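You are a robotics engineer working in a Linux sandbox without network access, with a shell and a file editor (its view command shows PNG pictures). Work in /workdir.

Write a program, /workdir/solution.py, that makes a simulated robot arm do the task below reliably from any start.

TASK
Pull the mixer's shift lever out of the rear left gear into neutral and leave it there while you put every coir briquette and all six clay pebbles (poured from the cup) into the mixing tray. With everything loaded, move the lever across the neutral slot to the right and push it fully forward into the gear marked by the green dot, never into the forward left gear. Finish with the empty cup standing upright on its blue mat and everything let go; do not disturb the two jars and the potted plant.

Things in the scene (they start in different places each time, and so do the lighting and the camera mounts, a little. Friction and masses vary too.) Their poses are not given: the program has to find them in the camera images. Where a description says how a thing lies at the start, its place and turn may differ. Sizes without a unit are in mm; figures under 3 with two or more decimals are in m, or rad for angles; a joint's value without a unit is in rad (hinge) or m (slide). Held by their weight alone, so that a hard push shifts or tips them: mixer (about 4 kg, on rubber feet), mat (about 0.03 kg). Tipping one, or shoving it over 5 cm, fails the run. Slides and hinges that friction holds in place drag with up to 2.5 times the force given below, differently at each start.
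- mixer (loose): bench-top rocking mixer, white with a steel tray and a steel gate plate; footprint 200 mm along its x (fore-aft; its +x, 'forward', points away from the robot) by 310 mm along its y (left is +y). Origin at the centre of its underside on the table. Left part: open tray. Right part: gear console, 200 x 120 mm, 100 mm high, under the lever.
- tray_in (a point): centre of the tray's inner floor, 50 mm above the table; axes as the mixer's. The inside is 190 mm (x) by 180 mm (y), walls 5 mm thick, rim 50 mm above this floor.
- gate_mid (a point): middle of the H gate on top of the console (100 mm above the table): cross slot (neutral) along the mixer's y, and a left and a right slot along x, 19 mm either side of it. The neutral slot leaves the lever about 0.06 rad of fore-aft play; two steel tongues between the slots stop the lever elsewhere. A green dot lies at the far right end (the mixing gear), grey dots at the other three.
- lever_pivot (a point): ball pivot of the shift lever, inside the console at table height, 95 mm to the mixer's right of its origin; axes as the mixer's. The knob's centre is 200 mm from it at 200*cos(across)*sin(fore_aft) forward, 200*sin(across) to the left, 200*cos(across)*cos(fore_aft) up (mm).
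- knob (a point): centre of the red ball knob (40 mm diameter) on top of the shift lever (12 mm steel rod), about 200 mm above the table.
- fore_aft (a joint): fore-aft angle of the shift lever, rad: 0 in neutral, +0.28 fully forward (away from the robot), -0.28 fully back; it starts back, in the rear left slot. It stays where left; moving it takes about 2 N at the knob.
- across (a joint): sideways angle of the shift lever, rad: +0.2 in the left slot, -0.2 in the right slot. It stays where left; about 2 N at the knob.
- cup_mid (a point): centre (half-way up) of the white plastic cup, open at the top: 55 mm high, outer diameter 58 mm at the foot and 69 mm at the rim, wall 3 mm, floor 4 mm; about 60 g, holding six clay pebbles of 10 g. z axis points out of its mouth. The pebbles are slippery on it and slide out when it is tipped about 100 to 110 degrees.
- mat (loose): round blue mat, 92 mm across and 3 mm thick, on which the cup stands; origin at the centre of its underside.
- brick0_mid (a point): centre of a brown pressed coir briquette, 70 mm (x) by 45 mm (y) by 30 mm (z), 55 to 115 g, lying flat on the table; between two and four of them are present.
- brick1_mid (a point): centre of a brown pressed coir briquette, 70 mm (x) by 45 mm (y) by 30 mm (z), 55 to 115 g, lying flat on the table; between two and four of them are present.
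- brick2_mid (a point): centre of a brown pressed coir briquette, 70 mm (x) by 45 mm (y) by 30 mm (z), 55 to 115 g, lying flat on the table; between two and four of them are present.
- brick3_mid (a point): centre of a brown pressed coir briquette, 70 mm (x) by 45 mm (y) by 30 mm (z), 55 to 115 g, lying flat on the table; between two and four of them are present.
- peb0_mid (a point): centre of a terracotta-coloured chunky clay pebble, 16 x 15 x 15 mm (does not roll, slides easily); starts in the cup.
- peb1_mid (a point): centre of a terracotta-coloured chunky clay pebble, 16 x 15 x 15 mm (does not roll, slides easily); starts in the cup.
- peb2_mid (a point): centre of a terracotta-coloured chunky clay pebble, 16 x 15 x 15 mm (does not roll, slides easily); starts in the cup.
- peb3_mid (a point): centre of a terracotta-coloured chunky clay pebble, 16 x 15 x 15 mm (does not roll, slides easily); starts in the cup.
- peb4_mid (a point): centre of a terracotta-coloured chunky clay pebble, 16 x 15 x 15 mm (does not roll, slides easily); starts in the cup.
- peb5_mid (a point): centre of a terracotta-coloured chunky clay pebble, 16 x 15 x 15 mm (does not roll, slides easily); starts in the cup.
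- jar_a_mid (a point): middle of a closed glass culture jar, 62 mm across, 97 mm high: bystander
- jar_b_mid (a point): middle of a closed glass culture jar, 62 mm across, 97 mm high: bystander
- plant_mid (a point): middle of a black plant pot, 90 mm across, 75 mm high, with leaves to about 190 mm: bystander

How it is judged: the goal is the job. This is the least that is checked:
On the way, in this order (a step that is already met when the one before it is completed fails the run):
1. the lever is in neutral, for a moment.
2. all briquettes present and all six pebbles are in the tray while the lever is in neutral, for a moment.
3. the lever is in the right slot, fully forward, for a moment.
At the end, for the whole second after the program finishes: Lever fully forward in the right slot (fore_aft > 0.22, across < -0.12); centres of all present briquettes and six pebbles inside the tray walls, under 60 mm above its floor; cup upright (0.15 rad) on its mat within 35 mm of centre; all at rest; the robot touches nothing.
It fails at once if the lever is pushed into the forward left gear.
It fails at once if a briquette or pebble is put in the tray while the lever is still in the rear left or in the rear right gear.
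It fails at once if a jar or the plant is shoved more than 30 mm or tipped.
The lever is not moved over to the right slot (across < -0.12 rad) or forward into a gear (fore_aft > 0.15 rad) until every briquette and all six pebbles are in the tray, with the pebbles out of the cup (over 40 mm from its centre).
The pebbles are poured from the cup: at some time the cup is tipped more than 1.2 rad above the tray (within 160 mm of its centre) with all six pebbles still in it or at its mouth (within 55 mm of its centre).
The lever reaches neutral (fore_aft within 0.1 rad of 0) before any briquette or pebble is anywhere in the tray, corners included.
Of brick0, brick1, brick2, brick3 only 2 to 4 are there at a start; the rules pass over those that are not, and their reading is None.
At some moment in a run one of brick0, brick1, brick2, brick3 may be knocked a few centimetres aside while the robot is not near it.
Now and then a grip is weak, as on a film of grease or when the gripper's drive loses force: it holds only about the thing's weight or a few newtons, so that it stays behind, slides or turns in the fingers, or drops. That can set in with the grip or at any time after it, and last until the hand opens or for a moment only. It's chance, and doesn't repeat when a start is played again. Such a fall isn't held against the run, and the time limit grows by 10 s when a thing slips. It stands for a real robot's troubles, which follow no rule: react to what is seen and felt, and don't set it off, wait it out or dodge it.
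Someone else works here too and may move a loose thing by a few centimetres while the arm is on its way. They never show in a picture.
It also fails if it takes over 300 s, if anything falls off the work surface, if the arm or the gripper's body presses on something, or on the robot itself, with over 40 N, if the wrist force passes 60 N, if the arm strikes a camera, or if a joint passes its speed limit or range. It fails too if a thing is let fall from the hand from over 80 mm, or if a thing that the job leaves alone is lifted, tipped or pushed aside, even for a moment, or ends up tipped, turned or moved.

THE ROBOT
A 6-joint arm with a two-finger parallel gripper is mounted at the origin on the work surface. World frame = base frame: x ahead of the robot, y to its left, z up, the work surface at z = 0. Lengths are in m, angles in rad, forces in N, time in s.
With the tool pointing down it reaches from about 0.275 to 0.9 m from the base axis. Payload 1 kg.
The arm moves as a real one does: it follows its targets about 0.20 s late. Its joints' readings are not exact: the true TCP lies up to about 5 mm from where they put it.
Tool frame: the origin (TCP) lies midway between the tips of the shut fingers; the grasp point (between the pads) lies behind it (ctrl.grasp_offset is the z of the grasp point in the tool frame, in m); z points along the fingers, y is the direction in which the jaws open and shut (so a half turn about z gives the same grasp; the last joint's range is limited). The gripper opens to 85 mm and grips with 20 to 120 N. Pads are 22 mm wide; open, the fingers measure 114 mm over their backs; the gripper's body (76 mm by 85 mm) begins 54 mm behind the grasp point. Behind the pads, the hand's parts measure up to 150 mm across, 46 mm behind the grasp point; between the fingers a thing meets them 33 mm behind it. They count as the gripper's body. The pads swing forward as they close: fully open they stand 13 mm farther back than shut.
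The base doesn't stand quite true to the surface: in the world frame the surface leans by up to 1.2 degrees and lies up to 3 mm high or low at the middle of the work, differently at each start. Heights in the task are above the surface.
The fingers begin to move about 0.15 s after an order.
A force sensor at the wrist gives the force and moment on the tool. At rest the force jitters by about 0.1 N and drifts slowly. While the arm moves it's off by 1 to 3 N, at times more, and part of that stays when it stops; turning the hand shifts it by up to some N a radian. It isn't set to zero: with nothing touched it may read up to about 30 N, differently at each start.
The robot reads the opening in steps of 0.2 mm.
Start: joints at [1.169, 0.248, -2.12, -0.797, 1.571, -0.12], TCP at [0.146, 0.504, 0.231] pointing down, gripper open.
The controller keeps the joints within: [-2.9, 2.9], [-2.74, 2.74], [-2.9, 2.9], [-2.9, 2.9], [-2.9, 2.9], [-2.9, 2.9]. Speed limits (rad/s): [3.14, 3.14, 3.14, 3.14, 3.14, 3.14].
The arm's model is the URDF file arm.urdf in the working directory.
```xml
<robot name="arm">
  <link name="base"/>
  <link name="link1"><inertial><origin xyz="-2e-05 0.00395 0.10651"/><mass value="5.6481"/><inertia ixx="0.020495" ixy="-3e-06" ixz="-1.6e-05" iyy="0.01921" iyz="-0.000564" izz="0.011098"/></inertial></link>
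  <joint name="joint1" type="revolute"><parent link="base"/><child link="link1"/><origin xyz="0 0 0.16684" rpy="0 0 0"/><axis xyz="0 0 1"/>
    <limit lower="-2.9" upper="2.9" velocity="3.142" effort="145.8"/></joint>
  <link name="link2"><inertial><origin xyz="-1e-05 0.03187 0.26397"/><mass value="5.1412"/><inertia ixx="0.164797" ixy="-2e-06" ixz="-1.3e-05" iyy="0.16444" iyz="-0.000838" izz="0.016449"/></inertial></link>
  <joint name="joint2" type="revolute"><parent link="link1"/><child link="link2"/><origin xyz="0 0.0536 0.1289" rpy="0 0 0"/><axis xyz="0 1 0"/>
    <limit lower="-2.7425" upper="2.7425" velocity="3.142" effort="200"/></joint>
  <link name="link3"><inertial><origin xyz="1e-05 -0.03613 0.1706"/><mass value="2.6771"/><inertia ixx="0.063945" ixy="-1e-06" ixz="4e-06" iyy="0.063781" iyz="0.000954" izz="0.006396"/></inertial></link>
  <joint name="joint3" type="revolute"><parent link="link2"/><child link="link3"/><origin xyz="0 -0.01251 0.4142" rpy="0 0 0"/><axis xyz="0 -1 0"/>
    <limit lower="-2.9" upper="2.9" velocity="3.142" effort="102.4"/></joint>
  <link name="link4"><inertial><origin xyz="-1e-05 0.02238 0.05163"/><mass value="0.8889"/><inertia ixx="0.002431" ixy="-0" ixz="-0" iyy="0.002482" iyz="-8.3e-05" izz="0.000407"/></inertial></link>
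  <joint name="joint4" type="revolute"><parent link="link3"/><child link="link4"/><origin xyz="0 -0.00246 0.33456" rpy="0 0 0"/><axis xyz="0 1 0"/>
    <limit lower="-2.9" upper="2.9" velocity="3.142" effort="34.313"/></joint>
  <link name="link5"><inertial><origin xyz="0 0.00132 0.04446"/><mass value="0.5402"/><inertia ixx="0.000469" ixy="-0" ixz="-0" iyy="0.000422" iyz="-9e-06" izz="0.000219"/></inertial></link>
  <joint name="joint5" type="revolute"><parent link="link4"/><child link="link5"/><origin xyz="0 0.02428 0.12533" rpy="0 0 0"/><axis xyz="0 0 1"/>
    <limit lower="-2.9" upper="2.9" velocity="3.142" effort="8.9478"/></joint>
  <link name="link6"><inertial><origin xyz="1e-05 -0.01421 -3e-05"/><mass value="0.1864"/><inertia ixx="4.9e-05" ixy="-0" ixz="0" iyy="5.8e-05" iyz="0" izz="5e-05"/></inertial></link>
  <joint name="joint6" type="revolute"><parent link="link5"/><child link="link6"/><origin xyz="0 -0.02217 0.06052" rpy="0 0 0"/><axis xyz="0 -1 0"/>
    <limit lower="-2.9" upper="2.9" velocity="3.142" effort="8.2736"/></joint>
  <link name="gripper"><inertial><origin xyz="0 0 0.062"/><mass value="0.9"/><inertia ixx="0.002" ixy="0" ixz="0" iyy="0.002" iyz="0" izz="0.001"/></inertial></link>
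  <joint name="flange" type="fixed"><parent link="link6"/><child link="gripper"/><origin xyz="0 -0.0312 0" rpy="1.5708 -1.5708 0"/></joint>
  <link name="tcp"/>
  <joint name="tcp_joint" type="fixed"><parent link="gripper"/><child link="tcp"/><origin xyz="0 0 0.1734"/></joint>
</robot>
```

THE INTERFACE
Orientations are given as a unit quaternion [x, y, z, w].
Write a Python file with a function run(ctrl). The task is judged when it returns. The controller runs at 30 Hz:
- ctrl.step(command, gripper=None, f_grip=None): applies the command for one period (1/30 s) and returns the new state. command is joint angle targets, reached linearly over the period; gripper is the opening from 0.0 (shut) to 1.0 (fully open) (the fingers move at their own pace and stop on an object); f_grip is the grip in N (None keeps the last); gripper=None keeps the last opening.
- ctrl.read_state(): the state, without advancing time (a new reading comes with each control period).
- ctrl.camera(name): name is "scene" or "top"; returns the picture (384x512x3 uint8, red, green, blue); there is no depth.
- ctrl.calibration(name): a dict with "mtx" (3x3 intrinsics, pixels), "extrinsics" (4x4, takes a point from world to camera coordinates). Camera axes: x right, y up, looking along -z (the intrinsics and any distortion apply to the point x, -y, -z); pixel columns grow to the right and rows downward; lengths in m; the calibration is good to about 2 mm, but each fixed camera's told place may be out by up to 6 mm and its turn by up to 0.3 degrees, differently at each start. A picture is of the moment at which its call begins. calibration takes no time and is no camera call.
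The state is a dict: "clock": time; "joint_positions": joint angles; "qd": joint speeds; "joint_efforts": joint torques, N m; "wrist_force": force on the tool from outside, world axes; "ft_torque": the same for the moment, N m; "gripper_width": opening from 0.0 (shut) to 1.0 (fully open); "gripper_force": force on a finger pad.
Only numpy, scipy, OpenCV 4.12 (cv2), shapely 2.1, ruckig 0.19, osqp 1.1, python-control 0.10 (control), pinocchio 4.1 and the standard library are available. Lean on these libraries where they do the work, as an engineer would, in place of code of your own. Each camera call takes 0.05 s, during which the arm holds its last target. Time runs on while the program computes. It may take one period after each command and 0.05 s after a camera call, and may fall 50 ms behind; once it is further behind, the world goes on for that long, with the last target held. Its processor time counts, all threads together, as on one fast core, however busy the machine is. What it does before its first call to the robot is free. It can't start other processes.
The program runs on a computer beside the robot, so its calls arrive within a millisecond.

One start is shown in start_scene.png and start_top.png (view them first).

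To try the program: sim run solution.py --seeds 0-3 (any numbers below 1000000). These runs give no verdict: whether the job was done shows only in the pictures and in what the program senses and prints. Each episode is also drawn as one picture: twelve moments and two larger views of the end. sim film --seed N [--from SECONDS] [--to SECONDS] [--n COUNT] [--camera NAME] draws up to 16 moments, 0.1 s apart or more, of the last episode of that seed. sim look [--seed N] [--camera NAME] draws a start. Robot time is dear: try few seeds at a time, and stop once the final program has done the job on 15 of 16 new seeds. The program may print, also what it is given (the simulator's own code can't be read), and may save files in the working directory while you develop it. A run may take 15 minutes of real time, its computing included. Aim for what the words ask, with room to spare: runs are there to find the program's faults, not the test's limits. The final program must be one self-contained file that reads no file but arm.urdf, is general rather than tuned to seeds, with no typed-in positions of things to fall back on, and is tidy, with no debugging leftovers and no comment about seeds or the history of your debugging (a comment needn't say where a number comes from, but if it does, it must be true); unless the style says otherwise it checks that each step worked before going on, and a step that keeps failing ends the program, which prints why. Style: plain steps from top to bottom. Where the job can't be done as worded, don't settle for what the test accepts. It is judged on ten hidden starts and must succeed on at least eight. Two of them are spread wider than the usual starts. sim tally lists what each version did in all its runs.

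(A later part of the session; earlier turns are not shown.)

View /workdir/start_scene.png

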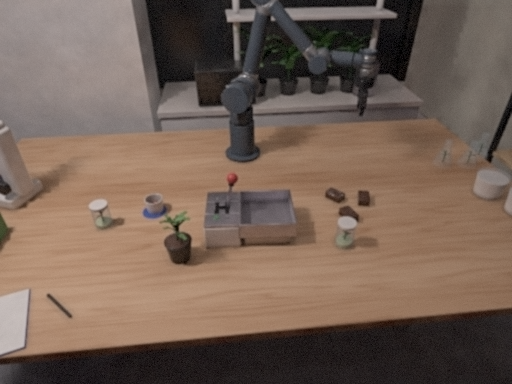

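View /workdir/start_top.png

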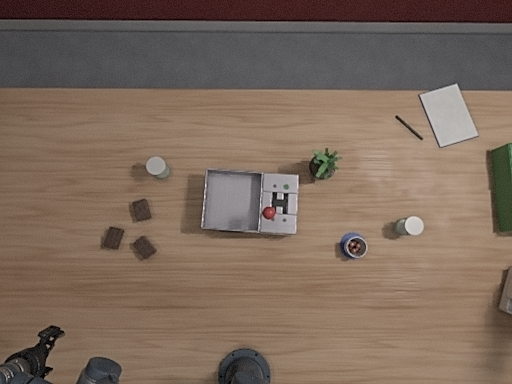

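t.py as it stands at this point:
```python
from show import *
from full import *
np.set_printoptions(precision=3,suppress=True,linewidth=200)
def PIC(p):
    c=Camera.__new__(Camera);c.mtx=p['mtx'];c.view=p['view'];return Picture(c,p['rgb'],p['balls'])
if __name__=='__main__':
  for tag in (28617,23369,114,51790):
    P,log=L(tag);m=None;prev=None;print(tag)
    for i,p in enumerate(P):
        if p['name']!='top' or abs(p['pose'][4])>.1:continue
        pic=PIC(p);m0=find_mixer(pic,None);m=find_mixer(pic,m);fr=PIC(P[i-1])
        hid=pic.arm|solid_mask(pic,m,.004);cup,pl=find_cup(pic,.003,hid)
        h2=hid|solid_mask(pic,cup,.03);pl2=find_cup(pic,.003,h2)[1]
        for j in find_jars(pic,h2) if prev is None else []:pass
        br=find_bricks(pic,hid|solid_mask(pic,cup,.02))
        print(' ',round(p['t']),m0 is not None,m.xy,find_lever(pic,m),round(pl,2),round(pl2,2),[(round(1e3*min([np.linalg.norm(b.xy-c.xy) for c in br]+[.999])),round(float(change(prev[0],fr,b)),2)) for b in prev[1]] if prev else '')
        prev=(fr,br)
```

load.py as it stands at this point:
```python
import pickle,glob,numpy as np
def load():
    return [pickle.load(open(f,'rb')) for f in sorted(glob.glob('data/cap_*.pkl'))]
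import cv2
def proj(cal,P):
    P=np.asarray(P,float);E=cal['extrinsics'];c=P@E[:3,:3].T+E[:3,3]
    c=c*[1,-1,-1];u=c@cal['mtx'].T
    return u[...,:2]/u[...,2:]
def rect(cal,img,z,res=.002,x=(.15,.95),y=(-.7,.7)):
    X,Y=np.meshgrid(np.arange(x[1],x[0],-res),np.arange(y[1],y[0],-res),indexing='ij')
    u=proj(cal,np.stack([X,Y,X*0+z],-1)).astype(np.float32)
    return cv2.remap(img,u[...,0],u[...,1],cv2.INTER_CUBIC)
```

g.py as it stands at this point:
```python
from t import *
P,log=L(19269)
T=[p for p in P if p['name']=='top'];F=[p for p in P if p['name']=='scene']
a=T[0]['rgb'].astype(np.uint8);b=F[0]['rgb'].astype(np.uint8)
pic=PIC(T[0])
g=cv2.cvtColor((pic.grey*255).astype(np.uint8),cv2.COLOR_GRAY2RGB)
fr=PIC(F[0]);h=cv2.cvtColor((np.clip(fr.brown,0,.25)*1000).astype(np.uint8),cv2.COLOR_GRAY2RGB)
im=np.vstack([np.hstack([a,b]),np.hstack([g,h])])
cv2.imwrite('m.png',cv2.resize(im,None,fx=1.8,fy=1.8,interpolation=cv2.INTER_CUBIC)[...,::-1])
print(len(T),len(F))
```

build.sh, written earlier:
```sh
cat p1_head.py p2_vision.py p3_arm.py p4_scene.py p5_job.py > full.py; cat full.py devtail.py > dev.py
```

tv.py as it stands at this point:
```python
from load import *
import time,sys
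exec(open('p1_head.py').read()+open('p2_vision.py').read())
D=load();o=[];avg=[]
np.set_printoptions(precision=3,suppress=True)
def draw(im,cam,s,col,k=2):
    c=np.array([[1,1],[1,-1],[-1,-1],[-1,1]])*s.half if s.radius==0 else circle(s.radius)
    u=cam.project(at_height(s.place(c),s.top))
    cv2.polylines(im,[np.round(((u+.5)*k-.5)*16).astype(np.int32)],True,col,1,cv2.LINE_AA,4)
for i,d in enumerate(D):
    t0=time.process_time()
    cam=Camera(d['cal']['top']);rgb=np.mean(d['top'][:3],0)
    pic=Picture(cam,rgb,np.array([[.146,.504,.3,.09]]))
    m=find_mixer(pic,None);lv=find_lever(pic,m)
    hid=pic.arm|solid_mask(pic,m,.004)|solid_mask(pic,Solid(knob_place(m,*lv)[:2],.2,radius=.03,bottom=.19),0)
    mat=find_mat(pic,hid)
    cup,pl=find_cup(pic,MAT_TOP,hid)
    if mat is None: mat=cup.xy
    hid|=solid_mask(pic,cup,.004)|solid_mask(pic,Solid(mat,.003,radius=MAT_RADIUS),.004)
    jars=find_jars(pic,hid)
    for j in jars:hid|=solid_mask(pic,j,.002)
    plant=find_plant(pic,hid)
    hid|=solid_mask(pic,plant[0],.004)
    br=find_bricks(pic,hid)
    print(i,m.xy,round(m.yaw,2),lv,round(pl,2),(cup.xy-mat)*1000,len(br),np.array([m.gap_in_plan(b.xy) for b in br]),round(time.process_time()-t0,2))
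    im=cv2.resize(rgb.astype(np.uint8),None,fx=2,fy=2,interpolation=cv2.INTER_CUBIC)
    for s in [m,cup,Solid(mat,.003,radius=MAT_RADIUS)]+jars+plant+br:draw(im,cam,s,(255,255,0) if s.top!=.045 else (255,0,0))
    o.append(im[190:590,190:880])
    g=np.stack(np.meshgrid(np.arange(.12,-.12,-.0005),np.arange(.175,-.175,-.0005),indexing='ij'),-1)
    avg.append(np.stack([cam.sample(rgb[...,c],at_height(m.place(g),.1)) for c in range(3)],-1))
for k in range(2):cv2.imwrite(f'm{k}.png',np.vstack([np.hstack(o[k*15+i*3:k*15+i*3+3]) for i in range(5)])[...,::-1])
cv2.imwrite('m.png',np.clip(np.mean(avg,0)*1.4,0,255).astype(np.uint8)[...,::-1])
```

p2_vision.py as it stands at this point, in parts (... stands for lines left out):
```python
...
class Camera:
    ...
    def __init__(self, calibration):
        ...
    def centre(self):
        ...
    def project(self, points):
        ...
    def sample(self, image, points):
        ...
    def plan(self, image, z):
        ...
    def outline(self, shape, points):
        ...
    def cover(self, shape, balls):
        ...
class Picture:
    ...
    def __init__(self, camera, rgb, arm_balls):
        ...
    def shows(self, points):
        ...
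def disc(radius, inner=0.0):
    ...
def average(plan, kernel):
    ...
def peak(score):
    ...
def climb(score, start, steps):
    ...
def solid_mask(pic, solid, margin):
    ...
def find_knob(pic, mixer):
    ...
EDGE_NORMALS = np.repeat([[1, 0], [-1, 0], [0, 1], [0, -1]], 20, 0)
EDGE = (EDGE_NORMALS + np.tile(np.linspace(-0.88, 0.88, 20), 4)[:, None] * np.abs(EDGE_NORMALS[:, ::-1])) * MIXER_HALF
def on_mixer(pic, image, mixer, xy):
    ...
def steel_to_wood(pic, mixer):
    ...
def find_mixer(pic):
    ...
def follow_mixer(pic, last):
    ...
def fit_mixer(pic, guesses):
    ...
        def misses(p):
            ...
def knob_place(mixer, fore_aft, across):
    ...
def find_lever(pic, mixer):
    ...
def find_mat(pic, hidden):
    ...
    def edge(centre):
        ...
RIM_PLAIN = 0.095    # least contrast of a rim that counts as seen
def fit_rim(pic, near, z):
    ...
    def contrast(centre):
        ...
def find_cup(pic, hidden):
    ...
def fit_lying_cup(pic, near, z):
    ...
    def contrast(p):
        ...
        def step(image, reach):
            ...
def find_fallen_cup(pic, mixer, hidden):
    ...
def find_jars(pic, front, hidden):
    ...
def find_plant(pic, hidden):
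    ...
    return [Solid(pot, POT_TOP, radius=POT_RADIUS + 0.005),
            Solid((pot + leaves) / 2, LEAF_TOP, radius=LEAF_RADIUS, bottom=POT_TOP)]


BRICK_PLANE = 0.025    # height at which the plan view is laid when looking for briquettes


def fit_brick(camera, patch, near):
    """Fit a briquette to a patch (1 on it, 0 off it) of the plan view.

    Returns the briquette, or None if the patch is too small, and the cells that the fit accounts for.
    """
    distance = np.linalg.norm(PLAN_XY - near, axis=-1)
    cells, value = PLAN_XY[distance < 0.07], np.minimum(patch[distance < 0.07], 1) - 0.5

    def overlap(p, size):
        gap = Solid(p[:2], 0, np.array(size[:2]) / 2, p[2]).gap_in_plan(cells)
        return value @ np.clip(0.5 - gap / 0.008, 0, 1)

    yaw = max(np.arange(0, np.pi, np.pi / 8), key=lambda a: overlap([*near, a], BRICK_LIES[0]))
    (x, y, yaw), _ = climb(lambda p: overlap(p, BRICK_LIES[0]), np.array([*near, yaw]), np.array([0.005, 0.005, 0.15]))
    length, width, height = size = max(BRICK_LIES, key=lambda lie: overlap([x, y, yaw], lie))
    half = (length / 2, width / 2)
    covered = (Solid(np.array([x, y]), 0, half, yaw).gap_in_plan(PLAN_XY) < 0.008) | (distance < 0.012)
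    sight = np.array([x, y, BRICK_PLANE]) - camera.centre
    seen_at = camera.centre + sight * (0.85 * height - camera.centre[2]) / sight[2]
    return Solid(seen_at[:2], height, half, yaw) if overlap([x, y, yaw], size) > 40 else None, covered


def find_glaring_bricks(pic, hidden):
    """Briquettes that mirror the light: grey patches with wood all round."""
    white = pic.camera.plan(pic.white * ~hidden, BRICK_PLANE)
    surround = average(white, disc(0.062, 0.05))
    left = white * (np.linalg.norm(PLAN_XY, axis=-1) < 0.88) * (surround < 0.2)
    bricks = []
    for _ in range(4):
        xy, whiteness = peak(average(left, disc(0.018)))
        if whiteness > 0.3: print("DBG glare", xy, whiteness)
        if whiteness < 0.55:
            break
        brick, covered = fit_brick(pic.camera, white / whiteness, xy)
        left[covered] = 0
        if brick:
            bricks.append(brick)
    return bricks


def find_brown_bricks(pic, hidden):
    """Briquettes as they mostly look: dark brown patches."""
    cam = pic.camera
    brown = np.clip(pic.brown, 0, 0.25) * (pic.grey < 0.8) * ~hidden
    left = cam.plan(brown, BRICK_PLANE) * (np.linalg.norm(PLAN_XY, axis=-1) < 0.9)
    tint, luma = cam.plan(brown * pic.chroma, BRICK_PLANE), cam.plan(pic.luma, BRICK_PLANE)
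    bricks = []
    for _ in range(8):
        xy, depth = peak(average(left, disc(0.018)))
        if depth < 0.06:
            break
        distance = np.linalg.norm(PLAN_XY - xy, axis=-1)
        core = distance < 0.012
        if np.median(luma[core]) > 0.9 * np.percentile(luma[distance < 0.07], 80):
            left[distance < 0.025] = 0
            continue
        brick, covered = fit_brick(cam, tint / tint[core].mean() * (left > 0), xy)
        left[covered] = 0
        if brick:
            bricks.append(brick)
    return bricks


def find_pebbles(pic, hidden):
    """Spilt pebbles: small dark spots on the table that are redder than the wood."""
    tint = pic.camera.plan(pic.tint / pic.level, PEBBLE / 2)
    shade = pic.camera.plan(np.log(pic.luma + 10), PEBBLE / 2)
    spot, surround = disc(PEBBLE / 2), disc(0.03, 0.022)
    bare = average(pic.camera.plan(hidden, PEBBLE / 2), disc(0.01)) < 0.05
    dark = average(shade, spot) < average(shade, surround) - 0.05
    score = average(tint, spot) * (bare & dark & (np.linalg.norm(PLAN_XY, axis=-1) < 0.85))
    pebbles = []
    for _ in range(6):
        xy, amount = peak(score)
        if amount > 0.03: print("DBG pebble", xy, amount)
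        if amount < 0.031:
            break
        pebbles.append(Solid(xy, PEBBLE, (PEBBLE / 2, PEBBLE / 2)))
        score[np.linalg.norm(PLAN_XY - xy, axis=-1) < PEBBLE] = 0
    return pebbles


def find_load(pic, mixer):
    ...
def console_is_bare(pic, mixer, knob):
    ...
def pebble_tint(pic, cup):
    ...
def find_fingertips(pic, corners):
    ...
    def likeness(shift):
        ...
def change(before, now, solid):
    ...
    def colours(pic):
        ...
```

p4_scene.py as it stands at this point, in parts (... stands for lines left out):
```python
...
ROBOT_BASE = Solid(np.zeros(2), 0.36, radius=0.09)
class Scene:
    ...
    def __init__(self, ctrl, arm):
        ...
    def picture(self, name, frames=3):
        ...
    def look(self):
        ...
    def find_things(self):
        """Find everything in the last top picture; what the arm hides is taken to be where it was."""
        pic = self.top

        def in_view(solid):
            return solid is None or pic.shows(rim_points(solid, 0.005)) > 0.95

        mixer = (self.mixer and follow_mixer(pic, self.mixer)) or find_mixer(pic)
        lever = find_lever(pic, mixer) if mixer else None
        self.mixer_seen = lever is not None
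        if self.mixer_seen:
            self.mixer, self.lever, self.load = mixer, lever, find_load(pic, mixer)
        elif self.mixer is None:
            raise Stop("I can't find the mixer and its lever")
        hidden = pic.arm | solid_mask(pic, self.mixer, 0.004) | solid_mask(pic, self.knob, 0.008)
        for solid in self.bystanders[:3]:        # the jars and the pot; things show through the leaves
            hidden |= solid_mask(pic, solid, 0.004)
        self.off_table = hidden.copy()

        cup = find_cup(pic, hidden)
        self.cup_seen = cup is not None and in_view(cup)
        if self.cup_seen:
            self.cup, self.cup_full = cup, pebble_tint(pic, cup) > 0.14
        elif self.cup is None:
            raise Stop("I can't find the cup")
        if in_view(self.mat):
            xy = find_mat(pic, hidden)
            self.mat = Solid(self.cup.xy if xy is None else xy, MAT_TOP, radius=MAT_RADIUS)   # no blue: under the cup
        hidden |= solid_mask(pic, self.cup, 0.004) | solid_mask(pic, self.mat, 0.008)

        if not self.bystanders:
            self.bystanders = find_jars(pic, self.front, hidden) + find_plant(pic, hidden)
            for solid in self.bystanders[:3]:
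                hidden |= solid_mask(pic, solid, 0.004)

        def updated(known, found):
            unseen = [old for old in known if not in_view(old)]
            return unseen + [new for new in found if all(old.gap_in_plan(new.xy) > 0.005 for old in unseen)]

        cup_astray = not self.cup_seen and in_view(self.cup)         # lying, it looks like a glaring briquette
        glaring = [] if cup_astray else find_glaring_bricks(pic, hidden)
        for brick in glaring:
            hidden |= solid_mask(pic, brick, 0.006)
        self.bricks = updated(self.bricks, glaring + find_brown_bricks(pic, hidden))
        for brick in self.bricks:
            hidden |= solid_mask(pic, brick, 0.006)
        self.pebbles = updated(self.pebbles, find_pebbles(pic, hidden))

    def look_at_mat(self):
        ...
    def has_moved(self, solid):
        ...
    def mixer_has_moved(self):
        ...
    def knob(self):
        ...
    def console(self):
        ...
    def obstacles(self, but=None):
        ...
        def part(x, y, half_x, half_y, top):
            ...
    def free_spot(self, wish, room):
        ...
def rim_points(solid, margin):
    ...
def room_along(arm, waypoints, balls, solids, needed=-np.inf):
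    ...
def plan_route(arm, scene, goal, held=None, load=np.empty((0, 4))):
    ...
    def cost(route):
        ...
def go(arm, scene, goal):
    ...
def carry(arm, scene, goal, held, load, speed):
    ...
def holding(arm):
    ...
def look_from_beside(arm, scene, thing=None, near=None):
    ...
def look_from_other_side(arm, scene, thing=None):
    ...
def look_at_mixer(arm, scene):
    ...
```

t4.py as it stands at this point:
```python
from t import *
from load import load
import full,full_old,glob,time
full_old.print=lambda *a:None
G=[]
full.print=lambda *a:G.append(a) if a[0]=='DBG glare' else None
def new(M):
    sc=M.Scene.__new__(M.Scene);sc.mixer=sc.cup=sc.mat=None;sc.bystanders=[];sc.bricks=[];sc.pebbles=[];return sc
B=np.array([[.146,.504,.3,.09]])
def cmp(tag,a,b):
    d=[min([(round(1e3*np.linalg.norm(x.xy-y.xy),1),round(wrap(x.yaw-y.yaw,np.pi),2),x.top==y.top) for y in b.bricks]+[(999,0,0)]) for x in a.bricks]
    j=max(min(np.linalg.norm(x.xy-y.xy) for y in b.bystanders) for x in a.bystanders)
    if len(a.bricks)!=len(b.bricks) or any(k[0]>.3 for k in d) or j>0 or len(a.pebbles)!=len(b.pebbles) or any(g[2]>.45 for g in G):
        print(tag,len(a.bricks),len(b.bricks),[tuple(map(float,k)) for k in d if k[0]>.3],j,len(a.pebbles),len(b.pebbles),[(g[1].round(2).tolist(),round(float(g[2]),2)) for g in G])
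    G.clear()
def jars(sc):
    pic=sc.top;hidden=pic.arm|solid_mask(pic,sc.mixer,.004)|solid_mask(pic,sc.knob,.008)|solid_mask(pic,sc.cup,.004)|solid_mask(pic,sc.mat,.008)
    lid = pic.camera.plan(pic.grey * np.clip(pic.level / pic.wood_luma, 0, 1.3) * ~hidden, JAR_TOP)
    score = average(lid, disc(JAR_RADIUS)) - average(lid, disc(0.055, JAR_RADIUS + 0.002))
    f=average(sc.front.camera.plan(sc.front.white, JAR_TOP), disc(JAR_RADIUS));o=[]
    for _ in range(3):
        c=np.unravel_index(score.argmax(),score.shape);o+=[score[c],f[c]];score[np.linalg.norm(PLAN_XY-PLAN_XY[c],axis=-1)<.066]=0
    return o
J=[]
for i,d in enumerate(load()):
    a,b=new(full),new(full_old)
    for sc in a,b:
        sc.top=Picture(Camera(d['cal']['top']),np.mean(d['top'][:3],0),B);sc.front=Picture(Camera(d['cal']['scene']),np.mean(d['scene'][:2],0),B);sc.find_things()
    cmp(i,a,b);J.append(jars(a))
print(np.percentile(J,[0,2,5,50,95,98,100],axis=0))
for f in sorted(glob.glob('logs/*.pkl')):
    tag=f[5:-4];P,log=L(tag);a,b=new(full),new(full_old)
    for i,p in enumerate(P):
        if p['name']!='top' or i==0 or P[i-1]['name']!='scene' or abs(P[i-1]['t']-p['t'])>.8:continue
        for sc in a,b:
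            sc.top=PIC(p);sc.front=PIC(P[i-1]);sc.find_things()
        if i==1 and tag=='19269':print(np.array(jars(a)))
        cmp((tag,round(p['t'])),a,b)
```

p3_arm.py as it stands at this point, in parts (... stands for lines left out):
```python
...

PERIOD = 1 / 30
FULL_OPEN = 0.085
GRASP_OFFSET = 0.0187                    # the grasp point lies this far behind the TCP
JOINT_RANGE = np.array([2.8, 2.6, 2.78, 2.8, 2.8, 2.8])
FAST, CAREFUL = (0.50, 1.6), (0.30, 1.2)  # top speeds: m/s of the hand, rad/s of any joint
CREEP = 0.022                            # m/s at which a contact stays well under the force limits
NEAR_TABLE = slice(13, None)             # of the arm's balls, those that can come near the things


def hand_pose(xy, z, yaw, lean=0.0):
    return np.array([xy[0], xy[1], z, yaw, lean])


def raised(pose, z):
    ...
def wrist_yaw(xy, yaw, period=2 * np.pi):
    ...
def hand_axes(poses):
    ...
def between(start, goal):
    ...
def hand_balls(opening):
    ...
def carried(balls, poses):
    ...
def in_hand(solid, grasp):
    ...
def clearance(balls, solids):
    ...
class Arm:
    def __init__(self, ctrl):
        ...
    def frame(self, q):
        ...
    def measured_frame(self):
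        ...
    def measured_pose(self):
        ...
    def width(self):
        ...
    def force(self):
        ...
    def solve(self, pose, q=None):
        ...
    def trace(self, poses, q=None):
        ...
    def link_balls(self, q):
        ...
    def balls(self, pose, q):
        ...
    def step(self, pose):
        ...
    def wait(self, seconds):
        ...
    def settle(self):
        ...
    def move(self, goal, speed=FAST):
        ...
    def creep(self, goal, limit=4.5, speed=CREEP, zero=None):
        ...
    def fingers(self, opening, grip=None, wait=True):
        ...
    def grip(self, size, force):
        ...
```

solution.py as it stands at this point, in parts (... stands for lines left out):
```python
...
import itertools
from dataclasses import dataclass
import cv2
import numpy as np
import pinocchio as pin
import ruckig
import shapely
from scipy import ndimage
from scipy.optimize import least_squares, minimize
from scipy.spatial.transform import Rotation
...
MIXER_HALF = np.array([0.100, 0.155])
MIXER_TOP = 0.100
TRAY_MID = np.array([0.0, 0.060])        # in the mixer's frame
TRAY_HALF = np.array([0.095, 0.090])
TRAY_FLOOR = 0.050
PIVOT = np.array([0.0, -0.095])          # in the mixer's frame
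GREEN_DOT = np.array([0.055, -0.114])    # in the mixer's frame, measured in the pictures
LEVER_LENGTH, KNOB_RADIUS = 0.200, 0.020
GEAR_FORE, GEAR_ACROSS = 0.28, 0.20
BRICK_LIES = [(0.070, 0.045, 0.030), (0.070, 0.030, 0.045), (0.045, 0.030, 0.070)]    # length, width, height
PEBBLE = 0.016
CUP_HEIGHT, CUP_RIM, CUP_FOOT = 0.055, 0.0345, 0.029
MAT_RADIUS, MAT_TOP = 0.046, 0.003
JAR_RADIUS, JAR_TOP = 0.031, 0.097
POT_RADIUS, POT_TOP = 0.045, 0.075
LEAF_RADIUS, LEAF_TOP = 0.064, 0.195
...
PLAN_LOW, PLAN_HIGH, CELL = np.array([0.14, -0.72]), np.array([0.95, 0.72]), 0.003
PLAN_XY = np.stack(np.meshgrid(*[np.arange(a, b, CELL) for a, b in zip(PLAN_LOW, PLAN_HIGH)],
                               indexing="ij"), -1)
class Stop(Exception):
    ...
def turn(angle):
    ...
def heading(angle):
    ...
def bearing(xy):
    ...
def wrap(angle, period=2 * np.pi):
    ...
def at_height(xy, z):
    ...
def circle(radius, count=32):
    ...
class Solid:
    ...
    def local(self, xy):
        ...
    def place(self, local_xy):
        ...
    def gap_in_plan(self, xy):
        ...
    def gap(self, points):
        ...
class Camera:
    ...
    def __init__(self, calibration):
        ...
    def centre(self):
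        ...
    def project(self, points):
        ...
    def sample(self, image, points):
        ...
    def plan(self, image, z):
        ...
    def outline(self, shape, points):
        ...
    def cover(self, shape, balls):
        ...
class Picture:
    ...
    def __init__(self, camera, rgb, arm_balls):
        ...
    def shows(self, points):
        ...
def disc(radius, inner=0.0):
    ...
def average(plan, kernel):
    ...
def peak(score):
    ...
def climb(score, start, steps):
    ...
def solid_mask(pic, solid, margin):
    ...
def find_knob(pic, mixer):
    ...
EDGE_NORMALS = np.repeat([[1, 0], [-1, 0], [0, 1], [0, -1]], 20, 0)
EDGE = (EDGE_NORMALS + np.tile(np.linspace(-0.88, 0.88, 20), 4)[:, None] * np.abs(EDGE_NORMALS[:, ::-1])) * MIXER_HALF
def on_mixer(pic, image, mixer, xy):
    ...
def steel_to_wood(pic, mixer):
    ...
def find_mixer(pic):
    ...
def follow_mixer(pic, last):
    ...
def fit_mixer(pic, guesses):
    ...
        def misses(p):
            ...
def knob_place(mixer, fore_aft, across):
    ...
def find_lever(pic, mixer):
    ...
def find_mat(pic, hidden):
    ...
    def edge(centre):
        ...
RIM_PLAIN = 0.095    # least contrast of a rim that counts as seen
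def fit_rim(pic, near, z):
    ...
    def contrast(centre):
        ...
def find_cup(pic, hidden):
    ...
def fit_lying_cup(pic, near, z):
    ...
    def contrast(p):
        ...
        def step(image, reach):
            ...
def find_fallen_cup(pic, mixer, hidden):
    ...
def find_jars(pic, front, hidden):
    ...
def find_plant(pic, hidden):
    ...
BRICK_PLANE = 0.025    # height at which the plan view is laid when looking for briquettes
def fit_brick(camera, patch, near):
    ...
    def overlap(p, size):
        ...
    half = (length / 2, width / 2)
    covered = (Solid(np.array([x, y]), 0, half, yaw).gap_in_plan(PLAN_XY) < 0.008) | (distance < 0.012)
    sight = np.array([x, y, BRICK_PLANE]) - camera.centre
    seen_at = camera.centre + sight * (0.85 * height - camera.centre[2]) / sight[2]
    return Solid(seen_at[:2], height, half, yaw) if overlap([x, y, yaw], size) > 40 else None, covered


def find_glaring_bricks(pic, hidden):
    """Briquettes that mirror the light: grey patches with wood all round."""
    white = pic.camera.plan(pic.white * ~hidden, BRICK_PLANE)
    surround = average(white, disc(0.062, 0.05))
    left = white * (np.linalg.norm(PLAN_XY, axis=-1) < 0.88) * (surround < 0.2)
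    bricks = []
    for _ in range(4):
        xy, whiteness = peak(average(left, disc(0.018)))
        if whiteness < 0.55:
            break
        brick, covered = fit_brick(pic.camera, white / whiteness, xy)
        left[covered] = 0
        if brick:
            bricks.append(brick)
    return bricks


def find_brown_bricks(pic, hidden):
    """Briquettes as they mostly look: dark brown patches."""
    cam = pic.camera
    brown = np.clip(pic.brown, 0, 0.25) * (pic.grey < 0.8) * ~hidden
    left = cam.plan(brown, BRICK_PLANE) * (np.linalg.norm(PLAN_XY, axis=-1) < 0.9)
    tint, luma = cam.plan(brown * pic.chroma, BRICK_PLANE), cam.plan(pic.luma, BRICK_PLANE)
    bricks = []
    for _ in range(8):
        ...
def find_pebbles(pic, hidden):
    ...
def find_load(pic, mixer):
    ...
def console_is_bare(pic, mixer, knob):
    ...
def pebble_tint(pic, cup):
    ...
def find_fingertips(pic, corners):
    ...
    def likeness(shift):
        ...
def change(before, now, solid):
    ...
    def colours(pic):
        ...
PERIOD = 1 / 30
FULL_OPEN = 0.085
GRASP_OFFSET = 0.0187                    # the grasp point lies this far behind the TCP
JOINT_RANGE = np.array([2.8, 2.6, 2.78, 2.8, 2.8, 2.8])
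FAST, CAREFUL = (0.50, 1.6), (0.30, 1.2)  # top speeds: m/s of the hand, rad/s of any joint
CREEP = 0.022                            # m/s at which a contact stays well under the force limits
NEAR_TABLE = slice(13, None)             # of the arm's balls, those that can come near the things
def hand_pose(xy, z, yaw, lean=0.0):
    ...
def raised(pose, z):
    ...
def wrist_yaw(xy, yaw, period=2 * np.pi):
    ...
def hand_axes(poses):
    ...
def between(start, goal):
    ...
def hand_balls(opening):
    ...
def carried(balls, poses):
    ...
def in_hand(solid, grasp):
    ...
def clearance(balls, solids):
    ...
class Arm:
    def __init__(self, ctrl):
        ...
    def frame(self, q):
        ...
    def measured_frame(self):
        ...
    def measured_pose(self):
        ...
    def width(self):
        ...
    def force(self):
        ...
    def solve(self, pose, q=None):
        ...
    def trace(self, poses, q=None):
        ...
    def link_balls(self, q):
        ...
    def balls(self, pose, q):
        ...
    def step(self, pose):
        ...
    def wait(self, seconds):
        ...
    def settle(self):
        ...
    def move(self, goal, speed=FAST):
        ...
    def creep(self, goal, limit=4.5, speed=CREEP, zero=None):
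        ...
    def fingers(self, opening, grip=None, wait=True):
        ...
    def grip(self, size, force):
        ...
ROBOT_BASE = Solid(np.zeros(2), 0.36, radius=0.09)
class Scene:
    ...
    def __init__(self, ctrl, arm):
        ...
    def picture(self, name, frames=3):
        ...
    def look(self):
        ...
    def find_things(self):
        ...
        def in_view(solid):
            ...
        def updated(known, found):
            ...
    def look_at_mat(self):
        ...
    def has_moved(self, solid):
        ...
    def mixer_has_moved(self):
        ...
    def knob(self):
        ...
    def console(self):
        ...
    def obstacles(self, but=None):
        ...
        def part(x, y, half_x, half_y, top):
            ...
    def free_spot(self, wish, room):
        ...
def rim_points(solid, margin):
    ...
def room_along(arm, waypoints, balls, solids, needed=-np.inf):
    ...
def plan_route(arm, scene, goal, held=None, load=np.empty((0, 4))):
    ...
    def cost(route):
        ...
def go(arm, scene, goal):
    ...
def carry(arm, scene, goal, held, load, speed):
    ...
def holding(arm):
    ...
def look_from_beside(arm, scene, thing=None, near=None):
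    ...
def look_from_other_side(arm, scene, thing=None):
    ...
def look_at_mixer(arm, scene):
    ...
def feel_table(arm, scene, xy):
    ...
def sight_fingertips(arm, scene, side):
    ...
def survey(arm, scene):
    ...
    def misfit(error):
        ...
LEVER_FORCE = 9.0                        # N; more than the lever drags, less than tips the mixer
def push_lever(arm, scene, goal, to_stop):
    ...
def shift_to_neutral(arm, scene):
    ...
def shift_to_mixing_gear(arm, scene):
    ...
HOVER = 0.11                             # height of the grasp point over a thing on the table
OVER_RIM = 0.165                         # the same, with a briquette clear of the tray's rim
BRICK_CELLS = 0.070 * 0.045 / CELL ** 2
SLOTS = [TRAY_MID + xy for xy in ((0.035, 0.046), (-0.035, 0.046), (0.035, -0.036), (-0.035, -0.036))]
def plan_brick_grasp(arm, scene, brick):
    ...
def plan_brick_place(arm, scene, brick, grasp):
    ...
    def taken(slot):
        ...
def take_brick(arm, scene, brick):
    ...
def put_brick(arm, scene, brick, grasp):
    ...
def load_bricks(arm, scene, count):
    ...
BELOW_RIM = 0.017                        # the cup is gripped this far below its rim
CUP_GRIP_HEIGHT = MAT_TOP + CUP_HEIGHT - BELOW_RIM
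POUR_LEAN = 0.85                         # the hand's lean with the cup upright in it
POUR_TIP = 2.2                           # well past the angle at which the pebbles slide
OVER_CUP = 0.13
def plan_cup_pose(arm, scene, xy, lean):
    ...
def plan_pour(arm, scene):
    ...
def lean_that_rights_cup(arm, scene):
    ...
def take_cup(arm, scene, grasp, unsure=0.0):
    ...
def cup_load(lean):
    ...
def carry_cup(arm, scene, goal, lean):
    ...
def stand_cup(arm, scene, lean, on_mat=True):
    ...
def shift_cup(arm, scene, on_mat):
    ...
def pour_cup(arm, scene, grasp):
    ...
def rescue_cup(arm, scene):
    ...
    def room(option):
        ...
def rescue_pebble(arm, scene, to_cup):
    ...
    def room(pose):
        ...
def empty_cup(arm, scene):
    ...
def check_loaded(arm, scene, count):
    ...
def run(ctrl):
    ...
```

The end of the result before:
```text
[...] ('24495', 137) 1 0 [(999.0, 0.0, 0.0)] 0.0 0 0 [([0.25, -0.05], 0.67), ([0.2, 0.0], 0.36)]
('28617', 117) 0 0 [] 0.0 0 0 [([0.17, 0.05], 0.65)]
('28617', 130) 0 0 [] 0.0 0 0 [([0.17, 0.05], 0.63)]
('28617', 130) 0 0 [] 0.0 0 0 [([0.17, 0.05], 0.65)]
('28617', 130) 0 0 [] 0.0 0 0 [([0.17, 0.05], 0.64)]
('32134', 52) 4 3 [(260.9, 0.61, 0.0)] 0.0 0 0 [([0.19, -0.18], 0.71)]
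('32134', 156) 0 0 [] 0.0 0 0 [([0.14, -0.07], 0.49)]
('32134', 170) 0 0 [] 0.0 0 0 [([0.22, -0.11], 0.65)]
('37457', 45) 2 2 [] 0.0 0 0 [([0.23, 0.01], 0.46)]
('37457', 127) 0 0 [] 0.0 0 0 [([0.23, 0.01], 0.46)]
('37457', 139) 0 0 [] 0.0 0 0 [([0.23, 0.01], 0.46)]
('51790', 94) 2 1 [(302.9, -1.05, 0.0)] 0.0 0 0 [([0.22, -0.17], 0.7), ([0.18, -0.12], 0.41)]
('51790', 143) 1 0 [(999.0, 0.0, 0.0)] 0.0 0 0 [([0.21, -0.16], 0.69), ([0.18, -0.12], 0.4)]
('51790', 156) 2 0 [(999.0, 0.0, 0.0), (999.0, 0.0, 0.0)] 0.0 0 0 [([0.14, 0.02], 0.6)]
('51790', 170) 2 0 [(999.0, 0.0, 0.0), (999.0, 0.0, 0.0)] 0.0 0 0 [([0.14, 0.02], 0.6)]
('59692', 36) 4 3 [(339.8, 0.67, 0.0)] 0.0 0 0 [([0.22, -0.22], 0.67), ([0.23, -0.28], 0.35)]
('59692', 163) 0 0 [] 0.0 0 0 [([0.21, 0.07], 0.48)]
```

```bash
cd /workdir; grep -n "def link_balls" -A28 p3_arm.py; cat > t5.py <<'E'
from t import *
from load import load
import full,full_old
full_old.print=full.print=lambda *a:None
def new(M):
    sc=M.Scene.__new__(M.Scene);sc.mixer=sc.cup=sc.mat=None;sc.bystanders=[];sc.bricks=[];sc.pebbles=[];return sc
B=np.array([[.146,.504,.3,.09]]);D=load();o=[]
items=[(Picture(Camera(D[i]['cal']['top']),np.mean(D[i]['top'][:3],0),B),Picture(Camera(D[i]['cal']['scene']),np.mean(D[i]['scene'][:2],0),B),np.mean(D[i]['top'][:3],0)) for i in (1,5,25,43,46)]
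P,_=L(19269);items.append((PIC(P[1]),PIC(P[0]),P[1]['rgb']))
for top,fr,rgb in items:
    a,b=new(full),new(full_old)
    for sc in a,b: sc.top,sc.front=top,fr;sc.find_things()
    K=7;im=cv2.resize(rgb.astype(np.uint8),None,fx=K,fy=K,interpolation=cv2.INTER_CUBIC)
    for sc,c in ((a,(0,255,255)),(b,(255,0,0))):
        for k in sc.bricks:
            q=top.camera.project(at_height(k.place(np.array([[1,1],[1,-1],[-1,-1],[-1,1]])*k.half),k.top))
            cv2.polylines(im,[((q+.5)*K).astype(np.int32)],True,c,1)
    u,v=(top.camera.project(np.array([.5,.39,.03]))*K).astype(int);o.append(im[v-250:v+250,u-300:u+300])
cv2.imwrite('m.png',np.vstack([np.hstack(o[:3]),np.hstack(o[3:])])[...,::-1])
P,_=L(23369);o=[]
for p in [p for p in P if p['name']=='top' and round(p['t']) in (36,78,122)][:3]:
    im=p['rgb'].astype(np.uint8).copy();m=PIC(p).arm.astype(np.uint8);im[cv2.morphologyEx(m,cv2.MORPH_GRADIENT,np.ones((2,2)))>0]=(255,0,0);o.append(im)
cv2.imwrite('m2.png',np.hstack(o)[...,::-1])
E
python t5.py
```

View /workdir/m.png

View /workdir/m2.png

```text
131:    def link_balls(self, q):
132-        """Balls that outline the upper arm, the forearm and the wrist."""
133-        pin.forwardKinematics(self.model, self.data, q)
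134-        links = [(2, [0, 0.035, 0], [0, 0.035, 0.414], 10, 0.062),
135-                 (3, [0, -0.04, 0], [0, -0.036, 0.335], 9, 0.052),
136-                 (4, [0, 0.024, 0], [0, 0.024, 0.186], 6, 0.046)]
137-        balls = []
138-        for joint, start, end, count, radius in links:
139-            place = self.table.actInv(self.data.oMi[joint])
140-            balls.append(at_height(np.linspace(start, end, count) @ place.rotation.T + place.translation, radius))
141-        return np.vstack(balls)
142-
143-    def balls(self, pose, q):
144-        """Balls that cover the arm, the hand and whatever it may hold."""
145-        return np.vstack([self.link_balls(q), carried(hand_balls(self.opening), pose)[0], [*pose[:3], 0.042]])
146-
147-    def step(self, pose):
148-        q = self.solve(pose, self.q)
149-        if q is None or np.abs(q - self.q).max() > 2.6 * PERIOD:
150-            raise Stop("a move left the arm's reach")
151-        self.pose, self.q = np.array(pose), q
152-        self.state = self.ctrl.step(q)
153-
154-    def wait(self, seconds):
155-        for _ in range(round(seconds / PERIOD)):
156-            self.state = self.ctrl.step(self.q)
157-
158-    def settle(self):
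159-        for _ in range(20):
```

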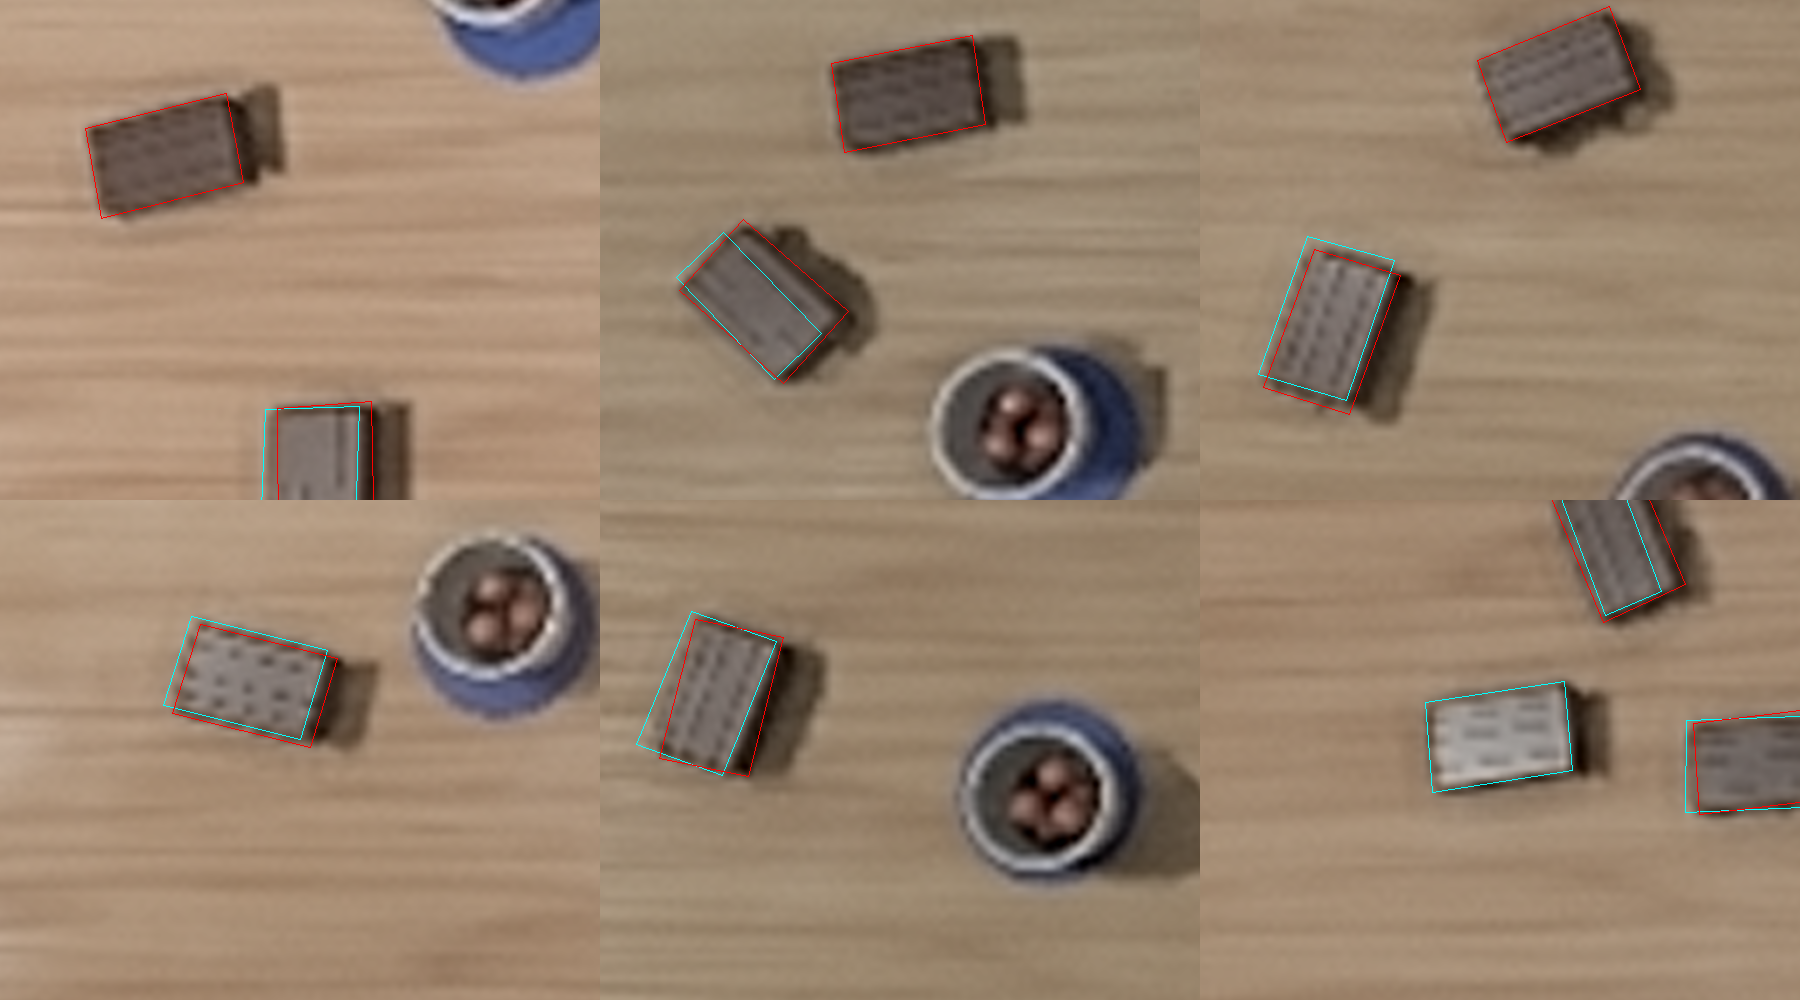

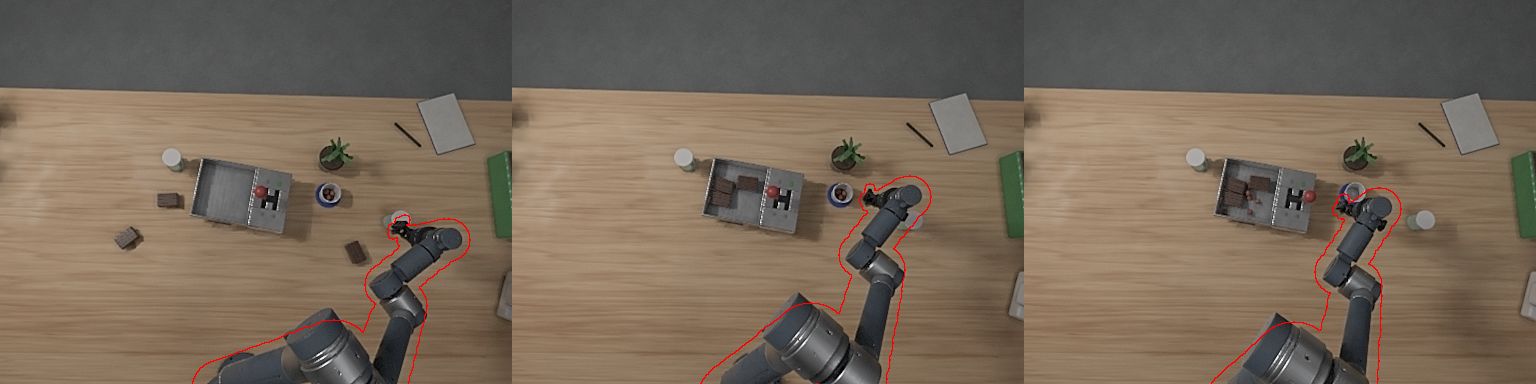

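```bash
cd /workdir; python - <<'E'
s=open('p2_vision.py').read()
a=s.index('def find_glaring_bricks');b=s.index('def find_brown_bricks');c=s.index('def find_pebbles')
s=s[:a]+s[b:c]+s[a:b]+s[c:]
s=s.replace('def fit_brick(camera, patch, near):','def fit_brick(camera, patch, near, lies):').replace('max(BRICK_LIES, key','max(lies, key')
s=s.replace('white / whiteness, xy)','white / whiteness, xy, BRICK_LIES[:1])').replace('* (left > 0), xy)','* (left > 0), xy, BRICK_LIES)')
s=s.replace('''    tint, luma = cam.plan(brown * pic.chroma, BRICK_PLANE), cam.plan(pic.luma, BRICK_PLANE)
''','''    tint, luma, grey = (cam.plan(image, BRICK_PLANE) for image in (brown * pic.chroma, pic.luma, pic.grey))
''')
s=s.replace("np.percentile(luma[distance < 0.07], 80):","np.percentile(luma[distance < 0.07], 80) or grey[core].mean() > 0.74:")
s=s.replace('''    left = white * (np.linalg.norm(PLAN_XY, axis=-1) < 0.88) * (surround < 0.2)
''','''    reach = np.linalg.norm(PLAN_XY, axis=-1)
    left = white * ((reach > 0.3) & (reach < 0.88) & (surround < 0.2))
''').replace("if whiteness < 0.55:","if whiteness < 0.48:")
open('p2_vision.py','w').write(s)
s=open('p4_scene.py').read()
a=s.index("        cup_astray =");b=s.index("        for brick in self.bricks:\n            hidden")
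s=s[:a]+'''        bricks = find_brown_bricks(pic, hidden)
        for brick in bricks:
            hidden |= solid_mask(pic, brick, 0.006)
        if self.cup_seen or not in_view(self.cup):                   # a fallen cup looks like a glaring briquette
            bricks += find_glaring_bricks(pic, hidden)
        self.bricks = updated(self.bricks, bricks)
'''+s[b:]
open('p4_scene.py','w').write(s)
s=open('p3_arm.py').read()
s=s.replace('''        return np.vstack([self.link_balls(q), carried(hand_balls(self.opening), pose)[0], [*pose[:3], 0.042]])
''','''        links = self.link_balls(q)
        elbow, held = [*links[9, :3], 0.09], [*pose[:3], 0.042]
        return np.vstack([links, elbow, carried(hand_balls(self.opening), pose)[0], held])
''')
open('p3_arm.py','w').write(s)
s=open('t4.py').read()
s=s.replace("    tag=f[5:-4];P,log=L(tag);","    tag=f[5:-4];P,log=L(tag)\n    for p in P:p['balls']=np.vstack([p['balls'],[*p['balls'][9,:3],.09]])\n    ").replace("g[2]>.45","g[2]>.33")
open('t4.py','w').write(s)
E
grep -n "NEAR_TABLE" p*.py; sh build.sh; python t4.py
```

```text
p3_arm.py:9:NEAR_TABLE = slice(13, None)             # of the arm's balls, those that can come near the things
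p4_scene.py:153:    links = np.array([arm.link_balls(q)[NEAR_TABLE] for q in joints[::2]])
p4_scene.py:228:        if not camera.cover((384, 512), balls)[rows, cols].any() and clearance(balls[NEAR_TABLE], solids) > 0.035:
29 2 2 [] 0.0 0 0 [([0.77, -0.36], 0.45)]
69 3 3 [] 0.0 0 0 [([0.48, -0.6], 0.38)]
70 2 2 [] 0.0 0 0 [([0.7, 0.33], 0.36)]
82 4 4 [] 0.0 0 0 [([0.75, -0.4], 0.38)]
[[ 0.692  0.445  0.565  0.366  0.325 -0.   ]
 [ 0.748  0.53   0.602  0.488  0.33  -0.   ]
 [ 0.759  0.558  0.66   0.497  0.341 -0.   ]
 [ 0.844  0.69   0.797  0.669  0.431  0.002]
 [ 0.919  0.779  0.882  0.765  0.509  0.08 ]
 [ 0.937  0.801  0.898  0.788  0.513  0.132]
 [ 0.951  0.828  0.92   0.817  0.525  0.151]]
[0.82  0.684 0.79  0.623 0.603 0.033]
('19269', 0) 3 2 [(112.1, 1.28, 1.0)] 0.0 0 0 [([0.51, 0.4], 0.83)]
('19269', 23) 3 2 [(111.8, 1.22, 1.0)] 0.0 0 0 [([0.51, 0.4], 0.82)]
('19269', 36) 3 2 [(112.4, 1.22, 1.0)] 0.0 0 0 [([0.51, 0.4], 0.82)]
('19269', 38) 3 2 [(111.8, 1.23, 1.0)] 0.0 0 0 [([0.52, 0.38], 0.78)]
('19269', 51) 2 1 [(112.3, 1.23, 1.0)] 0.0 0 0 [([0.51, 0.4], 0.83)]
('19269', 66) 1 0 [(999.0, 0.0, 0.0)] 0.0 0 0 [([0.51, 0.4], 0.82)]
('19269', 91) 1 0 [(999.0, 0.0, 0.0)] 0.0 0 0 [([0.51, 0.4], 0.82)]
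('19269', 105) 1 0 [(999.0, 0.0, 0.0)] 0.0 0 0 [([0.51, 0.4], 0.82)]
('19269', 119) 1 0 [(999.0, 0.0, 0.0)] 0.0 0 0 [([0.51, 0.4], 0.82)]
('23369', 0) 3 3 [] 0.0 0 0 [([0.14, 0.65], 0.36)]
('37457', 46) 2 2 [] 0.0 0 0 [([0.18, -0.49], 0.35)]
```

```bash
cd /workdir; cat > g.py <<'E'
from t import *
from load import load
D=load();o=[]
for i,xy in ((29,(.77,-.36)),(69,(.48,-.6)),(70,(.7,.33)),(82,(.75,-.4))):
    c=Camera(D[i]['cal']['top']);u,v=c.project(np.array([*xy,.025])).astype(int)
    im=np.mean(D[i]['top'][:3],0).astype(np.uint8);im[v,u]=(255,0,0);o.append(cv2.resize(im[v-30:v+30,u-30:u+30],None,fx=6,fy=6,interpolation=cv2.INTER_CUBIC))
cv2.imwrite('m.png',np.hstack(o)[...,::-1])
E
python g.py
```

View /workdir/m.png

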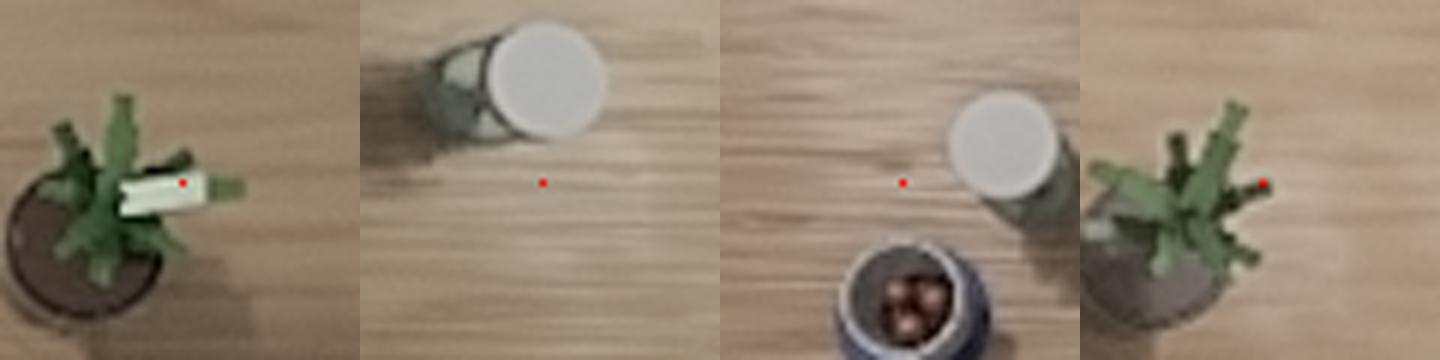

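```bash
cd /workdir; python - <<'E'
s=open('p2_vision.py').read()
a=s.index('def find_glaring_bricks');c=s.index('def find_pebbles')
s=s[:a]+'''def find_glaring_bricks(pic, hidden):
    """Briquettes that mirror the light: patches much greyer than the wood all round them."""
    white = pic.camera.plan(pic.white * ~hidden, BRICK_PLANE)
    core, surround = average(white, disc(0.018)), average(white, disc(0.062, 0.05))
    reach = np.linalg.norm(PLAN_XY, axis=-1)
    score = (core - surround) * ((reach > 0.3) & (reach < 0.86) & (core > 0.52) & (surround < 0.4))
    bricks = []
    for _ in range(4):
        cell = np.unravel_index(np.argmax(score), score.shape)
        if score[cell] > 0.1: print("DBG glare", PLAN_XY[cell], score[cell])
        if score[cell] < 0.36:
            break
        brick, covered = fit_brick(pic.camera, (white - surround[cell]) / score[cell], PLAN_XY[cell], BRICK_LIES[:1])
        score[covered] = 0
        if brick:
            bricks.append(brick)
    return bricks


'''+s[c:]
open('p2_vision.py','w').write(s)
s=open('p4_scene.py').read()
s=s.replace("find_glaring_bricks(pic, hidden)","find_glaring_bricks(pic, hidden | solid_mask(pic, self.bystanders[3], 0.004))")
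open('p4_scene.py','w').write(s)
E
sed -i 's/g\[2\]>.33/g[2]>.1/' t4.py; sh build.sh; python t4.py; python stress.py | tail -8; awk 'length>120' solution.py
```

```text
[[ 0.692  0.445  0.565  0.366  0.325 -0.   ]
 [ 0.748  0.53   0.602  0.488  0.33  -0.   ]
 [ 0.759  0.558  0.66   0.497  0.341 -0.   ]
 [ 0.844  0.69   0.797  0.669  0.431  0.002]
 [ 0.919  0.779  0.882  0.765  0.509  0.08 ]
 [ 0.937  0.801  0.898  0.788  0.513  0.132]
 [ 0.951  0.828  0.92   0.817  0.525  0.151]]
[0.82  0.684 0.79  0.623 0.603 0.033]
('19269', 0) 3 2 [(112.2, 1.28, 1.0)] 0.0 0 0 [([0.51, 0.4], 0.78)]
('19269', 23) 3 2 [(111.8, 1.22, 1.0)] 0.0 0 0 [([0.51, 0.4], 0.78)]
('19269', 36) 3 2 [(112.4, 1.22, 1.0)] 0.0 0 0 [([0.51, 0.4], 0.78)]
('19269', 38) 3 2 [(111.9, 1.22, 1.0)] 0.0 0 0 [([0.52, 0.38], 0.75)]
('19269', 51) 2 1 [(112.3, 1.23, 1.0)] 0.0 0 0 [([0.51, 0.4], 0.8)]
('19269', 66) 1 0 [(999.0, 0.0, 0.0)] 0.0 0 0 [([0.51, 0.4], 0.79)]
('19269', 91) 1 0 [(999.0, 0.0, 0.0)] 0.0 0 0 [([0.51, 0.4], 0.79)]
('19269', 105) 1 0 [(999.0, 0.0, 0.0)] 0.0 0 0 [([0.51, 0.4], 0.79)]
('19269', 119) 1 0 [(999.0, 0.0, 0.0)] 0.0 0 0 [([0.51, 0.4], 0.78)]
4 [0.676 0.003] 0.33 cup [0.584 0.515] short base [0.455 0.585]
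17 [ 0.651 -0.095] 0.04 cup [0.517 0.245] lever near plant -0.005
26 [ 0.563 -0.074] -0.30 cup [0.363 0.372] lever near plant 0.009
27 [ 0.614 -0.052] -0.27 cup [ 0.425 -0.465] aside70 cup aside
56 [ 0.622 -0.135] 0.34 cup [0.514 0.483] aside70
87 [0.583 0.079] -0.23 cup [0.408 0.498] short base [0.425 0.33 ]
92 [ 0.59  -0.119] -0.10 cup [0.546 0.318] lever near plant 0.008
148 [0.599 0.014] 0.17 cup [ 0.532 -0.403] aside70
```

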